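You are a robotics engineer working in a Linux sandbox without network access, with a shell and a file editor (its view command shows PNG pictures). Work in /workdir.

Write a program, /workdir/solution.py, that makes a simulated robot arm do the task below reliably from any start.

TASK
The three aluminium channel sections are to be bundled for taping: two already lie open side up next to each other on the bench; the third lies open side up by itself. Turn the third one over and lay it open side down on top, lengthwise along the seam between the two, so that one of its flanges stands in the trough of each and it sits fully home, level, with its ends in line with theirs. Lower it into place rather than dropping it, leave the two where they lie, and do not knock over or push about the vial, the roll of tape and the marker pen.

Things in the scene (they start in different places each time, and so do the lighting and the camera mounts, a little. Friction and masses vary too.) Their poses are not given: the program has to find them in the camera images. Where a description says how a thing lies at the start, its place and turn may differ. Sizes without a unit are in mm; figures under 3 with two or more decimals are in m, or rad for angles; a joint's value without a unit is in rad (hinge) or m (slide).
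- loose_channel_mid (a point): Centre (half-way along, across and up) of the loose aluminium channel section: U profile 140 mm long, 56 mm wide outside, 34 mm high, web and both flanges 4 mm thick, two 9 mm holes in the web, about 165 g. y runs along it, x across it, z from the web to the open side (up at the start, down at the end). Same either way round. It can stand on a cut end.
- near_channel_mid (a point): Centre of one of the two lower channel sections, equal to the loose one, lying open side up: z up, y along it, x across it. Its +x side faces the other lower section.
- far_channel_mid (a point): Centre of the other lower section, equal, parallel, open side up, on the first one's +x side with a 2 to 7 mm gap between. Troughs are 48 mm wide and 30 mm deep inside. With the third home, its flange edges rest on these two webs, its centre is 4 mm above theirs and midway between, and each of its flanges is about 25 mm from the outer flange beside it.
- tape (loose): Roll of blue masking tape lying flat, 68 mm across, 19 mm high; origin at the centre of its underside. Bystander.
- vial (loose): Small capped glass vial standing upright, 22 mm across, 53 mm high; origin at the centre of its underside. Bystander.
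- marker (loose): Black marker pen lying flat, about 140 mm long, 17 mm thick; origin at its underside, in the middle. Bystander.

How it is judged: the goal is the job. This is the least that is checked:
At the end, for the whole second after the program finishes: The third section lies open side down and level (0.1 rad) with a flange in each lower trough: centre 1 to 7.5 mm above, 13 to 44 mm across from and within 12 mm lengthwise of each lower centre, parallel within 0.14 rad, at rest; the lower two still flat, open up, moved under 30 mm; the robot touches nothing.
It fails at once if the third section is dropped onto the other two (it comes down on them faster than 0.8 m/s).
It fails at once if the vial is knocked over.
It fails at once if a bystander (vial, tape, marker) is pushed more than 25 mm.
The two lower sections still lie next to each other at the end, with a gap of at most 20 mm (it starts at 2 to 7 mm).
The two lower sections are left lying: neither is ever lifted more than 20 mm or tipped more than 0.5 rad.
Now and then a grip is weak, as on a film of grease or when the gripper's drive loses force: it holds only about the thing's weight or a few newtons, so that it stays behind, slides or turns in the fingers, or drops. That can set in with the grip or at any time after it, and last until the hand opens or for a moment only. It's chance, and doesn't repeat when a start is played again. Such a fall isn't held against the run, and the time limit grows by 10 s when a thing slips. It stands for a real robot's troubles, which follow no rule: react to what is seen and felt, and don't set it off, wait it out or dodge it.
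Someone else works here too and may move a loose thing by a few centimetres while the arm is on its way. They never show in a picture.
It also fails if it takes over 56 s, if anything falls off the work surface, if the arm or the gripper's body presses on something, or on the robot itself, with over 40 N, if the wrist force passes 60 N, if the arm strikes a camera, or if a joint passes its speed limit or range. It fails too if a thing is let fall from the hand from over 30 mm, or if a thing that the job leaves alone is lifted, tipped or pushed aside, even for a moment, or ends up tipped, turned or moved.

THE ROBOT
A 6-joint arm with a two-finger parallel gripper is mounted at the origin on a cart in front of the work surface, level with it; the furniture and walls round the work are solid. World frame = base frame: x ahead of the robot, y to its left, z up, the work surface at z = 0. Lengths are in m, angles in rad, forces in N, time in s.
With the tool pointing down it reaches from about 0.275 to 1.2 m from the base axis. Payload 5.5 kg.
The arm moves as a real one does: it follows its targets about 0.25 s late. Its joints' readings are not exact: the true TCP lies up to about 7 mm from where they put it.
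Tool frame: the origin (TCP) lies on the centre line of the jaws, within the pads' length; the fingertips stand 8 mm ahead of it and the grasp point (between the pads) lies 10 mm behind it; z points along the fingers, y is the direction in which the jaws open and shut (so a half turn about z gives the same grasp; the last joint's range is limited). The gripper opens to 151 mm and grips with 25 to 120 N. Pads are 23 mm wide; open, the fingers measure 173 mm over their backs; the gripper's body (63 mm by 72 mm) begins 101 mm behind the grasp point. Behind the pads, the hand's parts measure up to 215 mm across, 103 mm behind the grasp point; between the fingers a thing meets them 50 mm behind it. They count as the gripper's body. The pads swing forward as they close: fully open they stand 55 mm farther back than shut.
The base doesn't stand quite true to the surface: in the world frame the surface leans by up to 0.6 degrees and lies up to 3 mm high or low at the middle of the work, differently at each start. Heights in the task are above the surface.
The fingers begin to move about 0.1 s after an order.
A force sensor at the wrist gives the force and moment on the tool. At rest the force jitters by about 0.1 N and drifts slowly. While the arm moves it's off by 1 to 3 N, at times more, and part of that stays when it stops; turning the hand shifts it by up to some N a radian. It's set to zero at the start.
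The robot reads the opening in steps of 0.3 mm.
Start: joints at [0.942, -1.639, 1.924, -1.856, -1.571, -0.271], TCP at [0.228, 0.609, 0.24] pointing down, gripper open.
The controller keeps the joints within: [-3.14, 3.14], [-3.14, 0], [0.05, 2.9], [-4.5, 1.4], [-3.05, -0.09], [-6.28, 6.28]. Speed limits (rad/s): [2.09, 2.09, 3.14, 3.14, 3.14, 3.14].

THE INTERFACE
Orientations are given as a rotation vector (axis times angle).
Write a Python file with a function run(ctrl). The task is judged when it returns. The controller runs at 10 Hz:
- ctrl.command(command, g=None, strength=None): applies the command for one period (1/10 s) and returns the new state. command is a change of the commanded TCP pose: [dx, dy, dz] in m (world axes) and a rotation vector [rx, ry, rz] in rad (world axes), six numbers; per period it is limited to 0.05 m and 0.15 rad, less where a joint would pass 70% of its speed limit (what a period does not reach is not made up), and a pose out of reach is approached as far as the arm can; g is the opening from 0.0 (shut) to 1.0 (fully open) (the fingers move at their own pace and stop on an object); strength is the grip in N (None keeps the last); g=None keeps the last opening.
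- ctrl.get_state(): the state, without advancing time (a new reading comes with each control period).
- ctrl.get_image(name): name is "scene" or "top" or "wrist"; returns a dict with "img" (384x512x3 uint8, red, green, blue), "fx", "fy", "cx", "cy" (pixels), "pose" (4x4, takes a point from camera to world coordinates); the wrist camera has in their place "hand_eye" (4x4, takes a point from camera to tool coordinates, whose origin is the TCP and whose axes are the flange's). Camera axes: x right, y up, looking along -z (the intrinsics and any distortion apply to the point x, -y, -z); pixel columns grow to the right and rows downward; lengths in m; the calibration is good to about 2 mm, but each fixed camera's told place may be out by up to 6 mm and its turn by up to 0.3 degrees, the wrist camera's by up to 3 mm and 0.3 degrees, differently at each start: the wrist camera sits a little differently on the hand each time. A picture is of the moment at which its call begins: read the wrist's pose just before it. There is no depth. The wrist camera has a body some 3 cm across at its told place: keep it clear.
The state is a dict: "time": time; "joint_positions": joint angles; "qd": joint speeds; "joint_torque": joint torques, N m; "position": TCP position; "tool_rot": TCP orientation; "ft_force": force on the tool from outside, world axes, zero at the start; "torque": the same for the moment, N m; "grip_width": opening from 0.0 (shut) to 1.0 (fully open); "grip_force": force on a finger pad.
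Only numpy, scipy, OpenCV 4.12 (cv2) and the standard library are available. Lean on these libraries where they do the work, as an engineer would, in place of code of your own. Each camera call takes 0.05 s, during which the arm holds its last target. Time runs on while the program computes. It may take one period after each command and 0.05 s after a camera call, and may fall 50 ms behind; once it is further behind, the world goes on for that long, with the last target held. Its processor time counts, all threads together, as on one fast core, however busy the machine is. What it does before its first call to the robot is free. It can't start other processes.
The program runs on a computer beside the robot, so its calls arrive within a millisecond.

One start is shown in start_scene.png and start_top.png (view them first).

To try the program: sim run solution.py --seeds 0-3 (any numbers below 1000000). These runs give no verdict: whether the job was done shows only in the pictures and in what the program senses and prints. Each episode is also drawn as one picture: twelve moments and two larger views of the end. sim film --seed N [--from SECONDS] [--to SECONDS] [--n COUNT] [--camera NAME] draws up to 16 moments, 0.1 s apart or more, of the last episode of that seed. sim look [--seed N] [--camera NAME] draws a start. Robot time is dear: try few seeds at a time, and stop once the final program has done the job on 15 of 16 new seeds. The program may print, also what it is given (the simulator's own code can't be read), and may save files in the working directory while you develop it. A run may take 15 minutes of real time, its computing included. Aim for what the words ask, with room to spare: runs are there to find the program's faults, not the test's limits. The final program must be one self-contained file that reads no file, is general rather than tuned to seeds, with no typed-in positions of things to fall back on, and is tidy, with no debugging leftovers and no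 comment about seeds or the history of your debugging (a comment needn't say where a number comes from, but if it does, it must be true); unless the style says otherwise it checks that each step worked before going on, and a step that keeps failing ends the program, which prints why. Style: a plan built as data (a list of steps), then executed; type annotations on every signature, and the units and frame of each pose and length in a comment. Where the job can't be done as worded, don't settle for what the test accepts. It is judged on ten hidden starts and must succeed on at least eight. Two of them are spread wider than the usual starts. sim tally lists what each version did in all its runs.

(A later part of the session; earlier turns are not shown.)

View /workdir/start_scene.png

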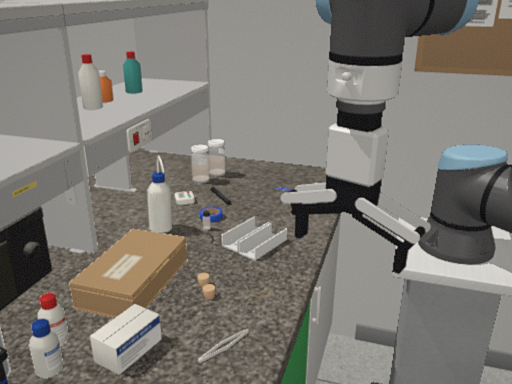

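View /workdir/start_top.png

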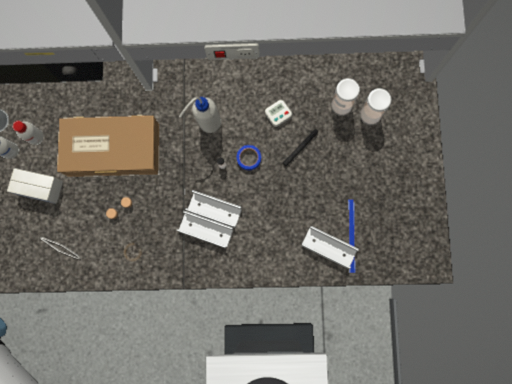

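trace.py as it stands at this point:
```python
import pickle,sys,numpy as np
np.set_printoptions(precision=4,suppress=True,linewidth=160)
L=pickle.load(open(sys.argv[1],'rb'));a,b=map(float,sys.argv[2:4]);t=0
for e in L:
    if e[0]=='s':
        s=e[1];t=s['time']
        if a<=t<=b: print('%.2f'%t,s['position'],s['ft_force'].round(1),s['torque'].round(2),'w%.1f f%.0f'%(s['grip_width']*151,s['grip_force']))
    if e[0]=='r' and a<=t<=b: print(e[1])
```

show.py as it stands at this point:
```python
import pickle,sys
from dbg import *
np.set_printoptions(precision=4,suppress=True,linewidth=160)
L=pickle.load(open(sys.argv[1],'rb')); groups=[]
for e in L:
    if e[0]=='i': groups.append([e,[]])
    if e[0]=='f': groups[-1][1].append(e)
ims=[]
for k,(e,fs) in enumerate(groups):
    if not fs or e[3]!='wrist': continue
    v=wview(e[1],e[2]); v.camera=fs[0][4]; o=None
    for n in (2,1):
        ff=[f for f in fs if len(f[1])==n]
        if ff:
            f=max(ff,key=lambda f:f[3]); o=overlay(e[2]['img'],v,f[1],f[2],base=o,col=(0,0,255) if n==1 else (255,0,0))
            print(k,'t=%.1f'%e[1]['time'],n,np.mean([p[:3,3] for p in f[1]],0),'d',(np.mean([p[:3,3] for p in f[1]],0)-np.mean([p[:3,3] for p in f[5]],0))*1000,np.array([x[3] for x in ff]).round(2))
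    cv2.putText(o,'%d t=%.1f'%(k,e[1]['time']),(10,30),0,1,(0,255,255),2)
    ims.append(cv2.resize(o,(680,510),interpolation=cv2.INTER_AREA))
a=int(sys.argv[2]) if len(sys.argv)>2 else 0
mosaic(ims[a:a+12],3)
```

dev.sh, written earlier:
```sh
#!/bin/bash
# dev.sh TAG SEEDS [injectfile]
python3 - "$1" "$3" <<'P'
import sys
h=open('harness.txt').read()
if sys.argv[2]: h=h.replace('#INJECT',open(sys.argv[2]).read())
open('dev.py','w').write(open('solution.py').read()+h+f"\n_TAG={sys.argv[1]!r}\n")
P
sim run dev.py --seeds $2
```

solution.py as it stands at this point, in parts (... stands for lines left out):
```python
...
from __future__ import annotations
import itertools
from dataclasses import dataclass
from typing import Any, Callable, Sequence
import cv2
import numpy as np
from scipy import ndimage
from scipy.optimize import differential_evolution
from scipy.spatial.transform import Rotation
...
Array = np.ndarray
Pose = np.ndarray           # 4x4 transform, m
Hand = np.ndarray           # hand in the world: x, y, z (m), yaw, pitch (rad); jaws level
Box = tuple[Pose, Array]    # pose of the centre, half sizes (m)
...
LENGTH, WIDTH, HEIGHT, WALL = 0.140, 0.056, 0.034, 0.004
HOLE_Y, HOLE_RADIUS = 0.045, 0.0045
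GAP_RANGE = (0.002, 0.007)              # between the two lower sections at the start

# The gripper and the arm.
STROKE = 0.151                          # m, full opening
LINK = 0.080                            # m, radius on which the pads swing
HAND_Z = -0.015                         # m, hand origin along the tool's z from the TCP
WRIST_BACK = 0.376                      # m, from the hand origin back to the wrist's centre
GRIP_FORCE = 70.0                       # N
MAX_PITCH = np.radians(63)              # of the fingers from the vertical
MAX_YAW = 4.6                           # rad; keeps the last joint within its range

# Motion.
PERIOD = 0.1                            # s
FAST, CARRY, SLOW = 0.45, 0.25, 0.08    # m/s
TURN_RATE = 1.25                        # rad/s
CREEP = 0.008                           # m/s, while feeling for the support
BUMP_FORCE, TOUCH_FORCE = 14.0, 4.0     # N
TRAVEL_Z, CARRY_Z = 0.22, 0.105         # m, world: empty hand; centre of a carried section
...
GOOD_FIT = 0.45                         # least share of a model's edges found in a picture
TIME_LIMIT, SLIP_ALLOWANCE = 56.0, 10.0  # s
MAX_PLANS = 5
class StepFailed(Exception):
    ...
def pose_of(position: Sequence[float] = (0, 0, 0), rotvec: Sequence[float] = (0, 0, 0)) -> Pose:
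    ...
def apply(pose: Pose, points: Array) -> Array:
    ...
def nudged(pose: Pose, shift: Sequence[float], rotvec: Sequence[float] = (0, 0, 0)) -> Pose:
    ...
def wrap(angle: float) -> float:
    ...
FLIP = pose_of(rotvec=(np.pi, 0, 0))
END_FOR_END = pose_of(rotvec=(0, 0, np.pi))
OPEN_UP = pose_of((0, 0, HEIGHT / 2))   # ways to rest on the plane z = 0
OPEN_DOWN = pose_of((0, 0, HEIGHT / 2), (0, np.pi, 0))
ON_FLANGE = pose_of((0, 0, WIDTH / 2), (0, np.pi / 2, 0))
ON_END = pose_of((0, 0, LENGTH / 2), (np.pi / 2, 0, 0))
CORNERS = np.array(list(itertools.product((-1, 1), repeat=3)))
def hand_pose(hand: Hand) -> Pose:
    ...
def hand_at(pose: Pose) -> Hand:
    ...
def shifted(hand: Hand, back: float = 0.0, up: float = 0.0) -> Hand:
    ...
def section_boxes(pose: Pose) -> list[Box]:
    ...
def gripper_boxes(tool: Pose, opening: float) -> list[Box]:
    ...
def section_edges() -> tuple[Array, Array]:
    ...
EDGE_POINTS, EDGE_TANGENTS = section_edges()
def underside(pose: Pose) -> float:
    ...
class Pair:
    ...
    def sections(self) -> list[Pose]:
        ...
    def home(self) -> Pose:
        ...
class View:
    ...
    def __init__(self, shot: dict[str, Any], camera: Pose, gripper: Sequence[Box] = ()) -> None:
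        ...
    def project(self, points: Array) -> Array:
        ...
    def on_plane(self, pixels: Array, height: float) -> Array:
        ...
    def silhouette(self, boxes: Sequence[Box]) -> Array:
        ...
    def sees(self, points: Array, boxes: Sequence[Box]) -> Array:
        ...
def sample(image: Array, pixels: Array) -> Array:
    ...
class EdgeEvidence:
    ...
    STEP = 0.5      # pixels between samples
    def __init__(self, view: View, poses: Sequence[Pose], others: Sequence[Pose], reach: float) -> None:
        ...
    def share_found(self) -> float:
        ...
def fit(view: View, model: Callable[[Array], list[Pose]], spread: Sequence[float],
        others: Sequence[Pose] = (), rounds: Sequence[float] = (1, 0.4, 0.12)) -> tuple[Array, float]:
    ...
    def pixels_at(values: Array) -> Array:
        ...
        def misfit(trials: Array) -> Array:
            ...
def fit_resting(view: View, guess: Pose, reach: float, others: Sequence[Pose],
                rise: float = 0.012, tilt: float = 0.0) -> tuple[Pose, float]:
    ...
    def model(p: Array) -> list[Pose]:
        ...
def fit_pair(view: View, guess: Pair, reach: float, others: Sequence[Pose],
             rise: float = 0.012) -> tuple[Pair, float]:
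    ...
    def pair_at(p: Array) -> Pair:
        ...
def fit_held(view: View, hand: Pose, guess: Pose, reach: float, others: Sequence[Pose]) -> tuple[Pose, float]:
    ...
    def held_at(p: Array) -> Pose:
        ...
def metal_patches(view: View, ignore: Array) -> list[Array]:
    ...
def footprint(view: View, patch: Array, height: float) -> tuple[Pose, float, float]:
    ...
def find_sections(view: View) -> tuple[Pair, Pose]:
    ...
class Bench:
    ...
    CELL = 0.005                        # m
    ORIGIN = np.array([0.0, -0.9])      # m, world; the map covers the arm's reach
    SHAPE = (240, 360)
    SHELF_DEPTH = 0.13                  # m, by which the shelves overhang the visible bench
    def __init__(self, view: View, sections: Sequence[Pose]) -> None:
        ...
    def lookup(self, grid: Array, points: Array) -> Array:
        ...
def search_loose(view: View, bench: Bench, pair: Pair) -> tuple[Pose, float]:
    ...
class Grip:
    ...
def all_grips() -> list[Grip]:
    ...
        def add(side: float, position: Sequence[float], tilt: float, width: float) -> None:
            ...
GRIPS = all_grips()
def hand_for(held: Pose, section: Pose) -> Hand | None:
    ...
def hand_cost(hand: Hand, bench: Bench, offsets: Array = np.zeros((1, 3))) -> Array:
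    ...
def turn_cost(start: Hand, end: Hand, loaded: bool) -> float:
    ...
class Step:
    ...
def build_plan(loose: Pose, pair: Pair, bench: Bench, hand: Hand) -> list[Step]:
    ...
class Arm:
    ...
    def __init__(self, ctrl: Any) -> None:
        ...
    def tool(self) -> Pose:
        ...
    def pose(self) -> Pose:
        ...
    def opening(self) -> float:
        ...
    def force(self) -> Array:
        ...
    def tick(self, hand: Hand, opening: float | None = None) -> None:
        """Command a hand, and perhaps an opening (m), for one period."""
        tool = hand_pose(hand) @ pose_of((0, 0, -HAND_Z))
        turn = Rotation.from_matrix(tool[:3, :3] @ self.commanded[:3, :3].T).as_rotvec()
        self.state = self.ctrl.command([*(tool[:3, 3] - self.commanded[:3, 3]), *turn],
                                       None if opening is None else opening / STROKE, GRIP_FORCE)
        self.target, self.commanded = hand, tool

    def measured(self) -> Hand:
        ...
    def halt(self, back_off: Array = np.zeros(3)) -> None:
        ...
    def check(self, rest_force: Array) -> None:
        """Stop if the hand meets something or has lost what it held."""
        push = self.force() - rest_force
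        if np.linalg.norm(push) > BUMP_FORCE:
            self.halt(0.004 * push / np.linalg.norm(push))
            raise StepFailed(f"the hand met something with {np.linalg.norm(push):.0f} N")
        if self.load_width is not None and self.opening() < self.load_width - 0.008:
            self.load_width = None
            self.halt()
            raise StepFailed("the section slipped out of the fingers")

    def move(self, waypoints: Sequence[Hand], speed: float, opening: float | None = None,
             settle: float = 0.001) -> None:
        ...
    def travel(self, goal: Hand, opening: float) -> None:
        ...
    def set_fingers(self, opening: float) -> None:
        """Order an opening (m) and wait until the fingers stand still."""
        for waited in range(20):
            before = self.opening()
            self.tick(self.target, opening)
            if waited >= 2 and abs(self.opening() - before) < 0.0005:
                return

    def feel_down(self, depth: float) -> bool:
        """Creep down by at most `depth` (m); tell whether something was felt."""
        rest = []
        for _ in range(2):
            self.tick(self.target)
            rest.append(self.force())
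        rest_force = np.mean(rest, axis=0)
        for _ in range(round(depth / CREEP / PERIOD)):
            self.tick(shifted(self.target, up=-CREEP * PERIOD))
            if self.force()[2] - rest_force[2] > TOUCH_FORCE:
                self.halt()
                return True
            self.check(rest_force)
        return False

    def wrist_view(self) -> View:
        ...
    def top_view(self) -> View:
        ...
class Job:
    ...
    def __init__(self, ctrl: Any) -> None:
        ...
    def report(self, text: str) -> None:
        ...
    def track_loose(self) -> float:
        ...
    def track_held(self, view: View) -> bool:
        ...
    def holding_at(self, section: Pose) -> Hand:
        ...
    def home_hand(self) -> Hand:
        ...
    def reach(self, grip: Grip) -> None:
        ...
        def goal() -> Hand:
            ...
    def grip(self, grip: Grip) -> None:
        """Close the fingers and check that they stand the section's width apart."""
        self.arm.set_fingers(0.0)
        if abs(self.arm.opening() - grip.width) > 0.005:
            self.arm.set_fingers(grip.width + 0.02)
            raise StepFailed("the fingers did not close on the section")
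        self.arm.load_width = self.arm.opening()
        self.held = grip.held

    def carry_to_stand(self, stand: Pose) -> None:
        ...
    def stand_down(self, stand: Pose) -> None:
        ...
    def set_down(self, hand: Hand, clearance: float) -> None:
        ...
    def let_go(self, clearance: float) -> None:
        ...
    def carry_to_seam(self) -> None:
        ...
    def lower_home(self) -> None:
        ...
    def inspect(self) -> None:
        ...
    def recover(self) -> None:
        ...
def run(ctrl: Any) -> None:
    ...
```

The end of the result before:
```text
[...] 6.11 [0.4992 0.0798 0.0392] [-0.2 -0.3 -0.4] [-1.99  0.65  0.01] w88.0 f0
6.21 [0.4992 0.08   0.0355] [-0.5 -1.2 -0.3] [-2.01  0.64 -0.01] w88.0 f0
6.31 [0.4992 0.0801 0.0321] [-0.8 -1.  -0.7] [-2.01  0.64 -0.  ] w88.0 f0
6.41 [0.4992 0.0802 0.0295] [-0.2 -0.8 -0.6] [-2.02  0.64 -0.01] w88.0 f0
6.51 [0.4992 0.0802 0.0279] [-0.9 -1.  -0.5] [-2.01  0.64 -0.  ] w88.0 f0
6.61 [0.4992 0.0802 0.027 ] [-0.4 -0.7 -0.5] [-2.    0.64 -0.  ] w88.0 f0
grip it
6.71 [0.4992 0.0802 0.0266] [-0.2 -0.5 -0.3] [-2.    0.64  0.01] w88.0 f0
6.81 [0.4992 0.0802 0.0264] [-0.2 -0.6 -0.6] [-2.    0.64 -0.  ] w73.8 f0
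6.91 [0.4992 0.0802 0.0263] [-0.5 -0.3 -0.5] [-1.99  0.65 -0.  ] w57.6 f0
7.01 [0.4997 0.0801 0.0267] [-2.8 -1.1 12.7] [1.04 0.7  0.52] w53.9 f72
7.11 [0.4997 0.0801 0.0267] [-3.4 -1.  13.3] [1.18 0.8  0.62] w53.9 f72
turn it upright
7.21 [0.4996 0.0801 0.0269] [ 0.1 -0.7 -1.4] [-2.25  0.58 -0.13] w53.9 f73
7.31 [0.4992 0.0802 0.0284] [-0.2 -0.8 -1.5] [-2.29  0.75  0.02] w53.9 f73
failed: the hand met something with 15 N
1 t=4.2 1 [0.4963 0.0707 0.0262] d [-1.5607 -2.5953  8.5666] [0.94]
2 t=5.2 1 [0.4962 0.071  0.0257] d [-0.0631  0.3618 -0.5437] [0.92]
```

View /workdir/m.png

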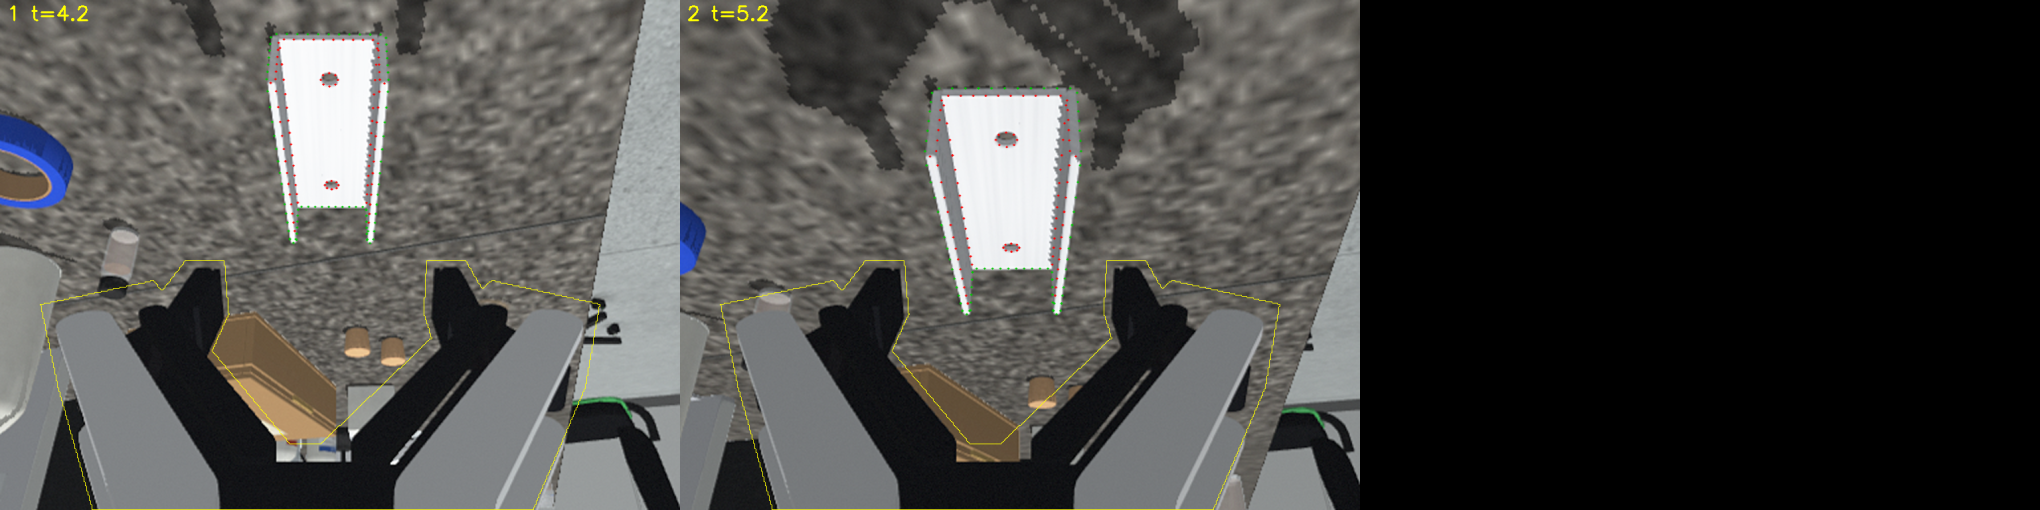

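```bash
cd /workdir; python3 - <<'E'
s=open('solution.py').read()
s=s.replace("GRIP_FORCE = 70.0                       # N","SOFT_GRIP, FIRM_GRIP = 25.0, 45.0       # N")
s=s.replace("None if opening is None else opening / STROKE, GRIP_FORCE)","None if opening is None else opening / STROKE,\n                                       SOFT_GRIP if self.load_width is None else FIRM_GRIP)")
s=s.replace('''        push = self.force() - rest_force
        if np.linalg.norm(push) > BUMP_FORCE:''','''        push = self.force()
        if np.linalg.norm(push) > max(BUMP_FORCE, np.linalg.norm(rest_force) + 8):''')
s=s.replace('''    def feel_down(''','''    def close_on(self, width: float) -> bool:
        """Close gently, as the pads press down while they close; tell whether they stopped
        on something of about this width (m)."""
        for opening in [width + 0.016, *np.arange(width + 0.009, width - 0.008, -0.003)]:
            self.tick(self.target, opening)
            if self.state["grip_force"] > SOFT_GRIP / 2 and self.opening() < width + 0.002:
                break
        self.set_fingers(0.0)
        return abs(self.opening() - width) < 0.005

    def feel_down(''')
s=s.replace('''        self.arm.set_fingers(0.0)
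        if abs(self.arm.opening() - grip.width) > 0.005:
''','''        if not self.arm.close_on(grip.width):
''')
open('solution.py','w').write(s)
E
./dev.sh a 0;  python3 trace.py data/a_492.175.pkl 6 40; python3 show.py data/a_492.175.pkl
```

View /workdir/m.png

```text
seed 0: ran (28.34 s, 0.19 s of it while the program computed)
  peaks (forces smoothed over 0.04 s; joint_speed as a share of its limit): {'wrist_N': 17.84, 'joint_speed': 0.59}
  printed:
      0.0 s  reach for the section
      6.5 s  grip it
      7.5 s  turn it upright
      9.9 s  stand it on its end
     11.7 s  touched down +5.2 mm from the height expected
     12.9 s  reach for it from the web's side
     17.4 s  grip it again
     18.4 s  bring it over the seam, open side down
     21.7 s  lower it home
     25.2 s  touched down +0.5 mm from the height expected
     26.0 s  inspect the bundle
     26.9 s  off home by -0.6 mm across, -1.4 mm along, -1.0 mm in height, 0.005 rad; gap 6.1 mm; 76% of its edges seen
     26.9 s  done
    log 492.175
seed 0 drawn, picture: /workdir/pics/film_3_0.png
1 run
6.04 [0.4991 0.08   0.0391] [ 0.1 -0.7 -0.1] [-1.99  0.64  0.01] w88.0 f0
6.14 [0.4992 0.0802 0.0354] [-0.6 -0.5 -0.5] [-2.    0.65 -0.01] w88.0 f0
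6.24 [0.4992 0.0803 0.0321] [-0.6 -1.  -0.6] [-2.02  0.65 -0.01] w88.0 f0
6.34 [0.4992 0.0803 0.0295] [-0.3 -0.7 -0.5] [-2.01  0.64 -0.01] w88.0 f0
6.44 [0.4991 0.0804 0.0278] [-0.4 -0.7 -0.7] [-2.01  0.64 -0.  ] w88.0 f0
6.54 [0.4991 0.0804 0.0269] [-0.4 -0.9 -0.3] [-2.    0.64 -0.  ] w88.0 f0
grip it
6.64 [0.4991 0.0804 0.0265] [-0.2 -0.8 -0.2] [-2.    0.64  0.01] w88.0 f0
6.74 [0.4992 0.0804 0.0263] [-0.2 -0.4 -0.5] [-2.    0.64 -0.  ] w73.8 f0
6.84 [0.4992 0.0804 0.0262] [-0.4 -0.5 -0.4] [-1.99  0.65 -0.  ] w65.1 f0
6.94 [0.4992 0.0804 0.0262] [-0.4 -0.5 -0.4] [-2.    0.64  0.  ] w62.0 f0
7.04 [0.4992 0.0804 0.0262] [-0.4 -0.4 -0.3] [-2.    0.65  0.01] w58.9 f0
7.14 [0.4992 0.0803 0.0262] [-0.9 -0.7  1.1] [-1.77  0.72  0.14] w56.2 f2
7.24 [0.4994 0.0803 0.0263] [-0.9 -0.7  4.1] [-1.04  0.58  0.14] w55.3 f26
7.34 [0.4994 0.0803 0.0263] [-1.  -0.8  4.1] [-1.03  0.59  0.14] w55.3 f26
7.44 [0.4994 0.0803 0.0263] [-1.1 -0.7  4.1] [-1.02  0.59  0.14] w55.3 f26
7.54 [0.4994 0.0803 0.0263] [-1.  -0.5  4.2] [-1.01  0.59  0.15] w55.3 f26
turn it upright
7.64 [0.4993 0.0803 0.0266] [-0.2 -0.5 -2.6] [-2.44  0.77 -0.01] w54.8 f47
7.74 [0.499  0.0805 0.0292] [-0.5 -0.  -3.3] [-2.49  0.81  0.02] w54.8 f47
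7.84 [0.499  0.0804 0.0372] [ 0.1 -0.4 -3.2] [-2.53  0.82  0.  ] w54.8 f47
7.94 [0.4992 0.0802 0.0514] [-1.2 -0.4 -1.9] [-2.45  0.83  0.02] w54.8 f47
8.04 [0.4995 0.0805 0.0683] [-0.9 -0.5 -2.3] [-2.35  0.76  0.04] w54.8 f47
8.14 [0.4995 0.0822 0.0832] [-2.1 -1.6 -1.3] [-2.33  0.7   0.06] w54.8 f47
8.24 [0.499  0.085  0.0934] [-0.4 -1.5 -1.1] [-2.42  0.5   0.  ] w54.8 f47
8.34 [0.4984 0.0881 0.0987] [-0.3 -2.7 -0.7] [-2.46  0.27 -0.05] w54.8 f47
8.44 [0.4973 0.0905 0.1001] [-0.3 -2.5 -2.1] [-2.35  0.09 -0.06] w54.8 f47
8.54 [0.4958 0.0917 0.0987] [ 0.5 -1.4 -2.3] [-2.05 -0.02 -0.03] w54.8 f47
8.64 [0.4943 0.0915 0.0962] [-0.  -3.1 -1.9] [-1.67 -0.06 -0.02] w54.8 f47
8.74 [0.4932 0.0903 0.0935] [ 1.2 -1.  -1.1] [-1.25 -0.09 -0.01] w54.8 f47
8.84 [0.4925 0.0884 0.0912] [-0.7 -0.7 -1.9] [-0.79 -0.11 -0.01] w54.8 f47
8.94 [0.4922 0.086  0.0893] [-1.6 -1.7 -1.4] [-0.34 -0.1  -0.  ] w54.8 f47
9.04 [0.4921 0.0835 0.088 ] [-0.7 -1.4 -0.3] [ 0.14 -0.11 -0.01] w54.8 f47
9.14 [0.4922 0.081  0.0871] [ 0.6 -0.8 -0.3] [ 0.62 -0.12 -0.01] w54.8 f47
9.24 [0.4921 0.0784 0.0865] [-0.1 -0.4 -1.5] [ 1.07 -0.11 -0.01] w54.8 f47
9.34 [0.492  0.0761 0.0862] [ 0.7 -0.2 -1.1] [ 1.52 -0.13  0.  ] w54.8 f47
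9.44 [0.4919 0.0739 0.0862] [-0.6  0.3 -0. ] [ 1.98 -0.1  -0.02] w54.8 f47
9.54 [0.4923 0.0725 0.0869] [ 0.2 -0.1 -2.9] [ 2.4  -0.09 -0.03] w54.8 f47
9.64 [0.4934 0.0721 0.0879] [ 1.1 -1.1 -1.6] [ 2.72 -0.08 -0.03] w54.8 f47
9.74 [0.4949 0.0726 0.0889] [-0.1 -0.1 -2.2] [ 2.88 -0.05 -0.01] w54.8 f47
9.84 [0.4962 0.0731 0.0898] [-0.1 -0.1 -1.1] [ 2.9  -0.04 -0.01] w54.8 f47
9.94 [0.4969 0.0735 0.0903] [-0.4 -0.4 -1.5] [ 2.89 -0.02 -0.01] w54.8 f47
stand it on its end
10.09 [0.4975 0.0737 0.0906] [-0.3 -0.8 -1. ] [ 2.87 -0.01 -0.02] w54.8 f47
10.19 [0.4977 0.0738 0.0898] [-0.3 -0.3 -0.7] [ 2.84  0.   -0.01] w54.8 f47
10.29 [0.4978 0.074  0.0873] [-0.1 -1.3 -0.7] [ 2.84 -0.   -0.  ] w54.8 f47
10.39 [0.4978 0.0742 0.0831] [-0.2 -0.4 -1.5] [ 2.89  0.   -0.02] w54.8 f47
10.49 [0.4978 0.0743 0.0783] [ 0.1 -1.  -1.6] [ 2.95 -0.   -0.01] w54.8 f47
10.59 [0.4977 0.0745 0.0745] [-0.1 -0.6 -1.2] [ 2.97  0.   -0.01] w54.8 f47
10.69 [0.4977 0.0746 0.0721] [ 0.5 -0.9 -0.9] [ 2.95 -0.   -0.01] w54.8 f47
10.79 [0.4977 0.0746 0.0709] [-0.7 -1.1 -1. ] [ 2.93 -0.   -0.02] w54.8 f47
10.89 [0.4977 0.0747 0.0703] [-0.1 -0.8 -0.8] [ 2.92 -0.   -0.01] w54.8 f47
10.99 [0.4977 0.0747 0.07  ] [-0.2 -0.5 -1.2] [ 2.92 -0.01 -0.01] w54.8 f47
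11.09 [0.4977 0.0747 0.0698] [-0.2 -0.7 -1.1] [ 2.92  0.01 -0.02] w54.8 f47
11.19 [0.4978 0.0747 0.0698] [-0.4 -0.6 -1.2] [ 2.91 -0.01 -0.02] w54.8 f47
11.29 [0.4978 0.0747 0.0695] [-0.5 -0.8 -1.3] [ 2.92  0.   -0.02] w54.8 f47
11.39 [0.4977 0.0747 0.0689] [-0.5 -0.8 -1.2] [ 2.91  0.   -0.02] w54.8 f47
11.49 [0.4978 0.0747 0.0683] [-1.  -0.6  0.2] [ 2.34  0.08 -0.15] w54.8 f47
11.59 [0.4981 0.0746 0.068 ] [-3.2 -0.2 12. ] [-0.87  0.56 -0.84] w54.8 f48
11.69 [0.4985 0.0745 0.0679] [-4.5 -0.6 19. ] [-2.92  0.78 -1.23] w54.8 f49
touched down +5.2 mm from the height expected
11.79 [0.4986 0.0746 0.068 ] [-2.1 -1.1 12.4] [-1.29  0.29 -0.62] w54.8 f48
11.89 [0.4981 0.0747 0.0676] [ 0.1 -0.9  0. ] [ 2.43  0.02 -0.02] w69.0 f0
11.99 [0.4981 0.0746 0.0677] [ 0.1 -0.5  0.3] [ 2.42  0.   -0.01] w84.9 f0
12.09 [0.4981 0.0746 0.0679] [ 0.2 -0.7  0.1] [ 2.41  0.   -0.  ] w86.9 f0
12.19 [0.4981 0.0746 0.0679] [ 0.1 -0.8  0. ] [ 2.41  0.   -0.01] w86.9 f0
12.29 [0.498  0.0747 0.0683] [-0.1 -0.6 -0.5] [ 2.48  0.01 -0.02] w86.9 f0
12.39 [0.498  0.0752 0.0711] [-0.9 -0.6 -1.2] [ 2.52  0.01 -0.03] w86.9 f0
12.49 [0.498  0.0769 0.0789] [-0.5  0.3 -1.1] [ 2.55 -0.   -0.  ] w86.9 f0
12.59 [0.4983 0.0799 0.0931] [-0.5 -0.1 -0.8] [ 2.52  0.01 -0.01] w86.9 f0
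12.69 [0.4987 0.0839 0.1119] [-0.8 -1.3  0. ] [ 2.42 -0.   -0.01] w86.9 f0
12.79 [0.499  0.0879 0.1309] [-1.  -0.   0.6] [2.35 0.   0.  ] w86.9 f0
12.89 [0.499  0.091  0.1464] [-0.7 -1.   1. ] [ 2.28 -0.   -0.01] w86.9 f0
reach for it from the web's side
12.99 [0.4987 0.0928 0.1563] [-0.2 -1.   0.2] [ 2.46  0.01 -0.02] w86.9 f0
13.09 [0.4983 0.093  0.1635] [ 0.3  0.8 -1. ] [ 2.63  0.01 -0.02] w88.0 f0
13.19 [0.4976 0.0913 0.1719] [-0.2  1.1 -0.6] [ 2.59 -0.01 -0.02] w88.0 f0
13.29 [0.4967 0.0877 0.1817] [ 0.3  0.2 -1.3] [ 2.28 -0.04 -0.01] w88.0 f0
13.39 [0.4957 0.0828 0.1905] [ 0.7 -0.2  0.7] [ 1.9  -0.06 -0.01] w88.0 f0
13.49 [0.4946 0.0776 0.196 ] [-1.4  0.2  0.6] [ 1.58 -0.07 -0.01] w88.0 f0
13.59 [0.4937 0.0726 0.1983] [ 0.3 -0.7 -0.2] [ 1.24 -0.09 -0.01] w88.0 f0
13.69 [0.4932 0.0679 0.199 ] [-0.   0.   0.6] [ 0.89 -0.1  -0.01] w88.0 f0
13.79 [0.4928 0.0635 0.199 ] [-1.1 -2.4  1.7] [ 0.51 -0.1  -0.01] w88.0 f0
13.89 [0.4926 0.0593 0.1988] [-0.5 -1.1  0.2] [ 0.12 -0.1  -0.  ] w88.0 f0
13.99 [0.4925 0.0552 0.1988] [-1.3 -0.5  2.3] [-0.25 -0.1  -0.01] w88.0 f0
14.09 [0.4925 0.0511 0.1989] [-1.5 -0.4  1.6] [-0.67 -0.11 -0.01] w88.0 f0
14.19 [0.4927 0.0469 0.1992] [-0.5 -0.9  0.5] [-1.02 -0.1  -0.01] w88.0 f0
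14.29 [0.4932 0.0425 0.198 ] [ 0.1 -0.4  1.5] [-1.35 -0.09  0.  ] w88.0 f0
14.39 [0.4939 0.0377 0.1939] [ 0.3 -2.3  0.3] [-1.81 -0.09 -0.01] w88.0 f0
14.49 [0.495  0.0328 0.1879] [-0.1 -1.3 -0.3] [-2.23 -0.08  0.01] w88.0 f0
14.59 [0.4962 0.0286 0.1824] [ 0.2 -1.9 -2. ] [-2.56 -0.06  0.  ] w88.0 f0
14.69 [0.4971 0.0258 0.179 ] [-0.2 -1.5 -1.7] [-2.6  -0.02  0.01] w88.0 f0
14.79 [0.4978 0.0241 0.1774] [-0.1 -1.2 -0.7] [-2.55 -0.01 -0.  ] w88.0 f0
14.89 [0.4982 0.0233 0.1767] [-0.2 -1.3 -0.9] [-2.52 -0.01 -0.01] w88.0 f0
15.04 [0.4985 0.0231 0.1762] [-0.5 -1.3 -0.5] [-2.54  0.   -0.  ] w88.0 f0
15.14 [0.4985 0.0256 0.1754] [-1.2 -1.1 -0.3] [-2.53  0.01 -0.  ] w88.0 f0
15.24 [0.4983 0.0306 0.1739] [ 0.4 -0.6 -0.8] [-2.51  0.   -0.01] w88.0 f0
15.34 [0.498  0.0371 0.1721] [-0.7 -0.6 -1.4] [-2.48  0.01  0.  ] w88.0 f0
15.44 [0.4977 0.0421 0.1707] [ 0.  -0.6 -0.5] [-2.47  0.02  0.01] w88.0 f0
15.54 [0.4976 0.045  0.1699] [-0.5 -1.  -0.7] [-2.49  0.01 -0.  ] w88.0 f0
15.69 [0.4975 0.0469 0.1692] [ 0.4 -0.9 -0.6] [-2.45 -0.   -0.02] w88.0 f0
15.79 [0.4976 0.0478 0.1673] [ 0.6 -0.5 -0.2] [-2.42  0.    0.  ] w88.0 f0
15.89 [0.4977 0.0493 0.1621] [ 0.2 -0.7 -0. ] [-2.4   0.01  0.01] w88.0 f0
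15.99 [0.4977 0.0518 0.153 ] [-0.8 -0.7  0.5] [-2.44  0.01  0.  ] w88.0 f0
16.09 [0.4979 0.055  0.1408] [ 0.6 -0.2  0. ] [-2.45  0.01 -0.01] w88.0 f0
16.19 [0.4979 0.0587 0.1272] [ 0.7 -1.1 -1. ] [-2.51 -0.02 -0.01] w88.0 f0
16.29 [0.4979 0.0623 0.1139] [ 0.4 -1.7 -0.9] [-2.54 -0.01 -0.  ] w88.0 f0
16.39 [0.4978 0.0653 0.1032] [-1.1 -1.6 -1. ] [-2.56 -0.01 -0.01] w88.0 f0
16.49 [0.4976 0.0674 0.0961] [ 0.1 -0.2 -1.1] [-2.55 -0.02 -0.  ] w88.0 f0
16.59 [0.4976 0.0685 0.0917] [-0.4 -0.7 -1. ] [-2.5  -0.02  0.  ] w88.0 f0
16.69 [0.4976 0.069  0.0883] [-1.  -0.1 -0.5] [-2.48 -0.01 -0.  ] w88.0 f0
16.79 [0.4976 0.0693 0.085 ] [-0.1 -0.6 -0.9] [-2.48 -0.02 -0.01] w88.0 f0
16.89 [0.4976 0.0694 0.0815] [ 0.8 -1.1 -0.1] [-2.49 -0.03 -0.02] w88.0 f0
16.99 [0.4976 0.0694 0.0777] [ 0.  -1.2 -0.4] [-2.5  -0.02 -0.01] w88.0 f0
17.09 [0.4976 0.0695 0.0743] [ 0.1 -0.7  0.3] [-2.49 -0.02 -0.  ] w88.0 f0
17.19 [0.4976 0.0695 0.0716] [-0.  -0.8 -0.7] [-2.51 -0.02 -0.  ] w88.0 f0
17.29 [0.4976 0.0695 0.07  ] [-0.3 -0.9 -0.7] [-2.52 -0.02 -0.01] w88.0 f0
17.39 [0.4976 0.0696 0.0692] [ 0.  -1.1 -0.6] [-2.51 -0.02 -0.  ] w88.0 f0
grip it again
17.49 [0.4976 0.0695 0.0687] [-0.2 -1.2 -0.8] [-2.51 -0.01 -0.  ] w88.0 f0
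17.59 [0.4976 0.0696 0.0685] [-0.3 -0.9 -1.1] [-2.52 -0.01 -0.01] w73.8 f0
17.69 [0.4976 0.0695 0.0684] [-0.4 -1.2 -1. ] [-2.52 -0.01  0.  ] w65.1 f0
17.79 [0.4976 0.0695 0.0684] [-0.5 -1.2 -0.9] [-2.52 -0.02 -0.  ] w62.0 f0
17.89 [0.4976 0.0695 0.0684] [-0.5 -1.  -0.8] [-2.52 -0.01  0.  ] w58.9 f0
17.99 [0.4976 0.0695 0.0684] [-1.1 -1.5  0.8] [-2.16  0.16  0.2 ] w56.2 f4
18.09 [0.4977 0.0695 0.0685] [-1.4 -1.7  3.8] [-1.36  0.22  0.31] w55.6 f26
18.19 [0.4977 0.0695 0.0685] [-1.3 -1.7  3.8] [-1.35  0.22  0.3 ] w55.6 f26
18.29 [0.4977 0.0695 0.0685] [-1.3 -1.6  3.8] [-1.34  0.22  0.3 ] w55.6 f26
18.39 [0.4977 0.0695 0.0685] [-1.3 -1.8  3.8] [-1.33  0.22  0.3 ] w55.6 f26
bring it over the seam, open side down
18.49 [0.4977 0.0695 0.0688] [-0.1 -1.1 -2.9] [-3.07 -0.04 -0.02] w55.0 f47
18.59 [0.4974 0.0696 0.0712] [-0.8 -0.7 -2.8] [-3.13 -0.01 -0.  ] w55.0 f47
18.69 [0.4975 0.0693 0.0763] [-0.4 -1.1 -3.6] [-3.12 -0.03  0.01] w55.0 f47
18.79 [0.4973 0.0689 0.0824] [ 0.3 -1.4 -1.7] [-2.95 -0.05 -0.01] w55.0 f47
18.89 [0.4966 0.0685 0.0862] [ 0.7 -1.7 -2. ] [-2.73 -0.07 -0.03] w55.0 f47
18.99 [0.4955 0.068  0.0872] [-0.1 -2.2 -2.4] [-2.41 -0.08 -0.01] w55.0 f47
19.09 [0.4943 0.0671 0.0867] [-0.5 -1.9 -2.4] [-2.02 -0.1  -0.01] w55.0 f47
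19.19 [0.4933 0.0655 0.0856] [-1.4 -0.7 -0.9] [-1.61 -0.1   0.  ] w55.0 f47
19.29 [0.4926 0.0635 0.0845] [-0.9 -1.1 -1.7] [-1.17 -0.11 -0.01] w55.0 f47
19.39 [0.4923 0.0612 0.0838] [-0.3 -1.  -2.1] [-0.72 -0.11 -0.01] w55.0 f47
19.49 [0.4921 0.0586 0.0834] [ 0.3 -1.  -1.4] [-0.24 -0.13 -0.  ] w55.0 f47
19.59 [0.4921 0.056  0.0835] [ 0.1  0.1 -1.6] [ 0.25 -0.11 -0.  ] w55.0 f47
19.69 [0.4921 0.0534 0.084 ] [-0.4 -1.1 -2. ] [ 0.67 -0.11  0.  ] w55.0 f47
19.79 [0.4921 0.0509 0.0847] [-0.7 -0.4 -1.6] [ 1.16 -0.09 -0.02] w55.0 f47
19.89 [0.4923 0.0489 0.086 ] [-1.2 -0.7 -1.8] [ 1.65 -0.08 -0.02] w55.0 f47
19.99 [0.4932 0.0478 0.0878] [ 0.4  0.  -1.6] [ 2.04 -0.07 -0.02] w55.0 f47
20.09 [0.4945 0.0476 0.0897] [ 0.5 -0.  -2.5] [ 2.31 -0.04 -0.01] w55.0 f47
20.19 [0.4958 0.0479 0.0912] [-0.2 -0.2 -1.3] [ 2.37 -0.01 -0.02] w55.0 f47
20.29 [0.4967 0.0482 0.0923] [-0.2 -0.5 -1.7] [ 2.4   0.   -0.02] w55.0 f47
20.44 [0.4974 0.0481 0.093 ] [-0.1 -0.1 -1.4] [ 2.48  0.04 -0.03] w55.0 f47
20.54 [0.4986 0.0453 0.0932] [-0.3  0.3 -1.2] [ 2.56  0.06 -0.05] w55.0 f47
20.64 [0.5012 0.0377 0.0932] [-0.1 -0.  -2.1] [ 2.6   0.09 -0.06] w55.0 f47
20.74 [0.506  0.0239 0.0932] [-1.9  0.  -2.8] [ 2.53  0.06 -0.05] w55.0 f47
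20.84 [0.5122 0.0055 0.093 ] [-0.5 -0.1 -1.1] [ 2.46  0.05 -0.03] w55.0 f47
20.94 [ 0.5192 -0.0155  0.0929] [-1.4 -2.  -1.7] [ 2.42  0.04 -0.01] w55.0 f47
21.04 [ 0.5264 -0.0379  0.0927] [-1.6 -0.9 -1.6] [ 2.38  0.05 -0.01] w55.0 f47
21.14 [ 0.5338 -0.061   0.0926] [ 0.1  0.7 -0.9] [ 2.34  0.03 -0.  ] w55.0 f47
21.24 [ 0.541  -0.0837  0.092 ] [ 1.7 -1.5 -0.6] [2.23 0.01 0.02] w55.0 f47
21.34 [ 0.547  -0.1036  0.0903] [ 0.6 -2.1 -0.6] [ 2.15 -0.01  0.04] w55.0 f47
21.44 [ 0.5512 -0.1184  0.0877] [-0.6 -1.7 -1. ] [2.17 0.01 0.03] w55.0 f47
21.54 [ 0.5535 -0.1274  0.0851] [-0.8 -1.2 -1.2] [2.23 0.02 0.02] w55.0 f47
21.64 [ 0.5547 -0.1322  0.0834] [ 0.1 -0.5 -1.9] [2.29 0.04 0.01] w55.0 f47
21.74 [ 0.5553 -0.1345  0.0825] [ 0.  -0.7 -1.7] [2.31 0.05 0.  ] w55.0 f47
lower it home
21.89 [ 0.5557 -0.1361  0.0819] [-0.  -0.6 -1.3] [ 2.36  0.05 -0.01] w55.0 f47
21.99 [ 0.5559 -0.1379  0.0815] [-0.3 -0.1 -0.8] [ 2.4   0.06 -0.02] w55.0 f47
22.09 [ 0.5562 -0.142   0.0806] [-0.1 -0.3 -0.8] [ 2.41  0.08 -0.01] w55.0 f47
22.19 [ 0.5566 -0.1492  0.079 ] [-0.   0.4 -2. ] [ 2.39  0.07 -0.01] w55.0 f47
22.29 [ 0.557  -0.1587  0.077 ] [-0.3 -0.2 -1.3] [ 2.33  0.06 -0.  ] w55.0 f47
22.39 [ 0.5574 -0.1683  0.0749] [-0.5 -0.  -1.9] [2.28 0.07 0.  ] w55.0 f47
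22.49 [ 0.5576 -0.1762  0.0733] [-0.9 -1.3 -1.6] [ 2.26  0.08 -0.01] w55.0 f47
22.59 [ 0.5577 -0.1813  0.0722] [-0.8 -1.2 -1. ] [ 2.27  0.08 -0.01] w55.0 f47
22.69 [ 0.5577 -0.1842  0.0717] [-0.3 -1.2 -1.3] [ 2.29  0.08 -0.01] w55.0 f47
22.79 [ 0.5578 -0.1856  0.0714] [ 0.1 -0.7 -1.5] [ 2.29  0.08 -0.01] w55.0 f47
22.89 [ 0.5579 -0.1863  0.0703] [ 0.3  0.1 -1. ] [ 2.29  0.07 -0.01] w55.0 f47
22.99 [ 0.5579 -0.1866  0.0677] [-0.9 -0.6 -1. ] [ 2.25  0.08 -0.01] w55.0 f47
23.09 [ 0.558  -0.1868  0.063 ] [-0.6 -1.  -0.8] [ 2.27  0.08 -0.01] w55.0 f47
23.19 [ 0.558  -0.1869  0.0567] [-1.4 -0.5 -1.9] [ 2.32  0.09 -0.03] w55.0 f47
23.29 [ 0.558  -0.1869  0.0498] [-0.2 -0.4 -1.1] [ 2.34  0.08 -0.01] w55.0 f47
23.39 [ 0.5579 -0.1869  0.0436] [-0.3 -0.6 -1.6] [ 2.37  0.09 -0.01] w55.0 f47
23.49 [ 0.5578 -0.1869  0.0388] [-0.2  0.1 -1.6] [ 2.37  0.08 -0.01] w55.0 f47
23.59 [ 0.5578 -0.1869  0.036 ] [ 0.8 -0.9 -1.4] [ 2.35  0.08 -0.01] w55.0 f47
23.69 [ 0.5578 -0.1869  0.0345] [-1.  -1.3 -1.2] [ 2.32  0.09 -0.02] w55.0 f47
23.79 [ 0.5578 -0.1869  0.0338] [-0.1 -1.  -1.3] [ 2.33  0.09 -0.02] w55.0 f47
23.89 [ 0.5578 -0.1869  0.0335] [-0.2 -1.1 -1.5] [ 2.32  0.09 -0.01] w55.0 f47
23.99 [ 0.5578 -0.1869  0.0334] [-0.3 -1.  -1.5] [ 2.32  0.09 -0.01] w55.0 f47
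24.09 [ 0.5578 -0.1869  0.0332] [-0.2 -1.  -1.6] [ 2.32  0.09 -0.01] w55.0 f47
24.19 [ 0.5578 -0.1869  0.033 ] [-0.2 -1.1 -1.4] [ 2.3   0.09 -0.02] w55.0 f47
24.29 [ 0.5579 -0.1869  0.0325] [ 0.2 -1.2 -1.5] [ 2.31  0.08 -0.01] w55.0 f47
24.39 [ 0.5578 -0.1869  0.0318] [-0.1 -1.1 -1.2] [ 2.31  0.08 -0.01] w55.0 f47
24.49 [ 0.5578 -0.1869  0.031 ] [-0.3 -1.2 -1.3] [ 2.31  0.08 -0.02] w55.0 f47
24.59 [ 0.5578 -0.1869  0.0303] [-0.  -0.7 -0.7] [ 2.32  0.08 -0.  ] w55.0 f47
24.69 [ 0.5578 -0.1869  0.0295] [-0.5 -0.5 -1.2] [ 2.33  0.08 -0.02] w55.0 f47
24.79 [ 0.5578 -0.1869  0.0287] [-0.8 -0.8 -1.1] [ 2.32  0.09 -0.02] w55.0 f47
24.89 [ 0.5578 -0.1869  0.0279] [-0.4 -0.5 -1.4] [ 2.33  0.09 -0.02] w55.0 f47
24.99 [ 0.5579 -0.187   0.0273] [-1.  -0.5  2.5] [ 1.34  0.23 -0.16] w55.0 f48
25.09 [ 0.5582 -0.1872  0.0268] [-1.3  0.7  6.6] [ 0.24  0.41 -0.35] w55.0 f48
25.19 [ 0.5584 -0.1874  0.0265] [-1.6  0.9  9. ] [-0.36  0.5  -0.44] w55.0 f48
touched down +0.5 mm from the height expected
25.29 [ 0.5585 -0.1874  0.0266] [-1.1 -0.4  7.3] [-0.2   0.37 -0.29] w55.0 f48
25.39 [ 0.5582 -0.1871  0.0264] [-0.2 -0.6  0.1] [ 1.95  0.08 -0.02] w69.3 f0
25.49 [ 0.5582 -0.1871  0.0266] [ 0.1 -0.6  0.2] [ 1.94  0.07 -0.01] w71.0 f0
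25.59 [ 0.5582 -0.1871  0.0267] [ 0.  -0.8  0.3] [ 1.95  0.07 -0.01] w71.0 f0
25.69 [ 0.5581 -0.187   0.027 ] [-0.6 -1.1  0. ] [ 1.96  0.08 -0.02] w71.0 f0
25.79 [ 0.558  -0.1856  0.0294] [-0.4 -1.1 -0.6] [ 1.96  0.08 -0.01] w71.0 f0
25.89 [ 0.5579 -0.1822  0.0352] [-0.4 -0.8 -0.5] [ 1.95  0.08 -0.02] w71.0 f0
25.99 [ 0.558  -0.1774  0.0436] [-1.1 -0.8  1.1] [ 1.93  0.07 -0.01] w71.0 f0
inspect the bundle
26.09 [ 0.5579 -0.1729  0.0515] [-0.2 -1.4  0.6] [ 1.94  0.07 -0.02] w71.0 f0
26.19 [ 0.5577 -0.1688  0.059 ] [-1.3 -1.4 -1.1] [ 1.96  0.09 -0.02] w85.5 f0
26.29 [ 0.5575 -0.1636  0.0687] [-0.6 -0.6 -0.6] [ 1.98  0.09 -0.03] w101.4 f0
26.39 [ 0.5575 -0.1568  0.082 ] [ 0.7 -2.8  0.8] [ 1.94  0.09 -0.03] w117.3 f0
26.49 [ 0.5575 -0.1498  0.0961] [ 0.1 -0.2  1.8] [ 1.9   0.07 -0.01] w120.7 f0
26.59 [ 0.5573 -0.1443  0.1074] [-0.9 -0.5  1.6] [ 1.89  0.08 -0.02] w120.7 f0
26.69 [ 0.557  -0.1408  0.1144] [-0.4  0.1  0.6] [ 1.91  0.08 -0.01] w120.7 f0
26.79 [ 0.5567 -0.1389  0.1181] [-0.7 -0.9  0.2] [ 1.91  0.07 -0.01] w120.7 f0
26.89 [ 0.5565 -0.138   0.1199] [-0.3 -0.7  0. ] [ 1.92  0.08 -0.02] w120.7 f0
off home by -0.6 mm across, -1.4 mm along, -1.0 mm in height, 0.005 rad; gap 6.1 mm; 76% of its edges seen
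done
1 t=4.1 1 [0.4962 0.0707 0.0261] d [-1.66   -2.5332  8.4952] [0.93]
2 t=5.1 1 [0.4962 0.0712 0.0256] d [-0.0139  0.4624 -0.5308] [0.91]
3 t=9.9 1 [0.4962 0.0719 0.0981] d [-0.7268 -0.9448 -1.8223] [0.95]
4 t=14.9 1 [0.4975 0.0683 0.0787] d [-1.062  -4.8494  2.9805] [0.98]
5 t=15.5 1 [0.4976 0.07   0.078 ] d [ 0.1062  1.7548 -0.7172] [0.99]
6 t=20.3 1 [0.4967 0.0575 0.0917] d [ 0.1509 -0.349  -0.2277] [1.]
7 t=21.7 2 [ 0.5578 -0.1777  0.0218] d [ 0.406  -0.3202  4.5227] [0.99]
8 t=26.9 2 [ 0.5577 -0.1753  0.0255] d [-0.0761  2.433   3.6271] [0.93]
8 t=26.9 1 [ 0.5584 -0.1766  0.0285] d [0.139  1.4736 2.4583] [0.76]
```

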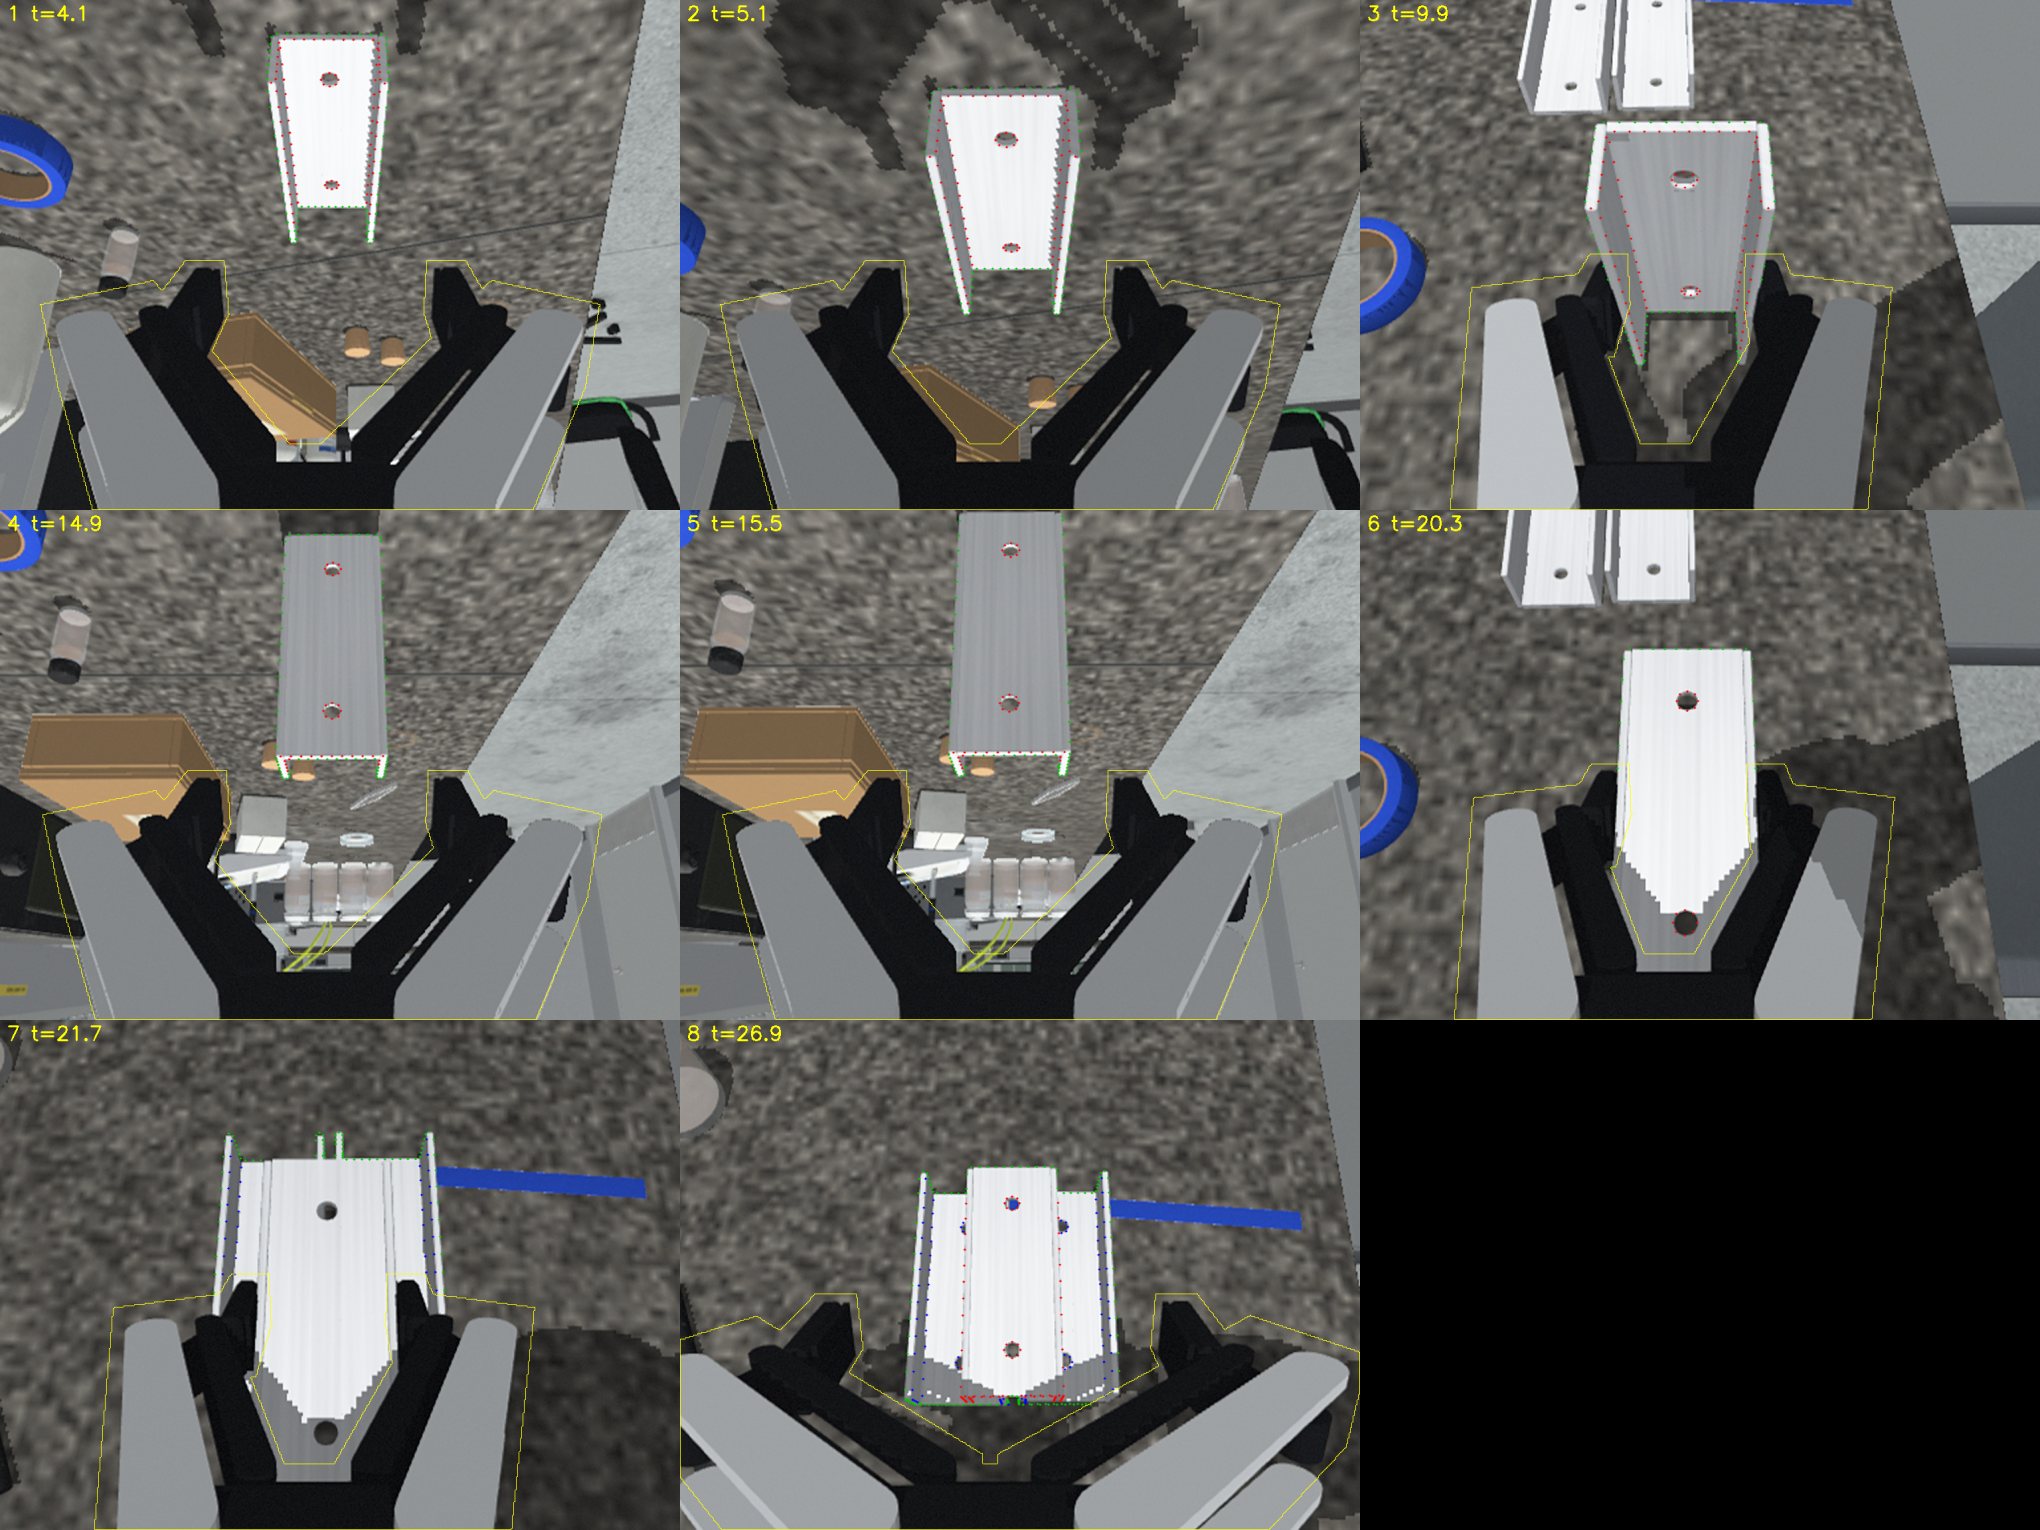

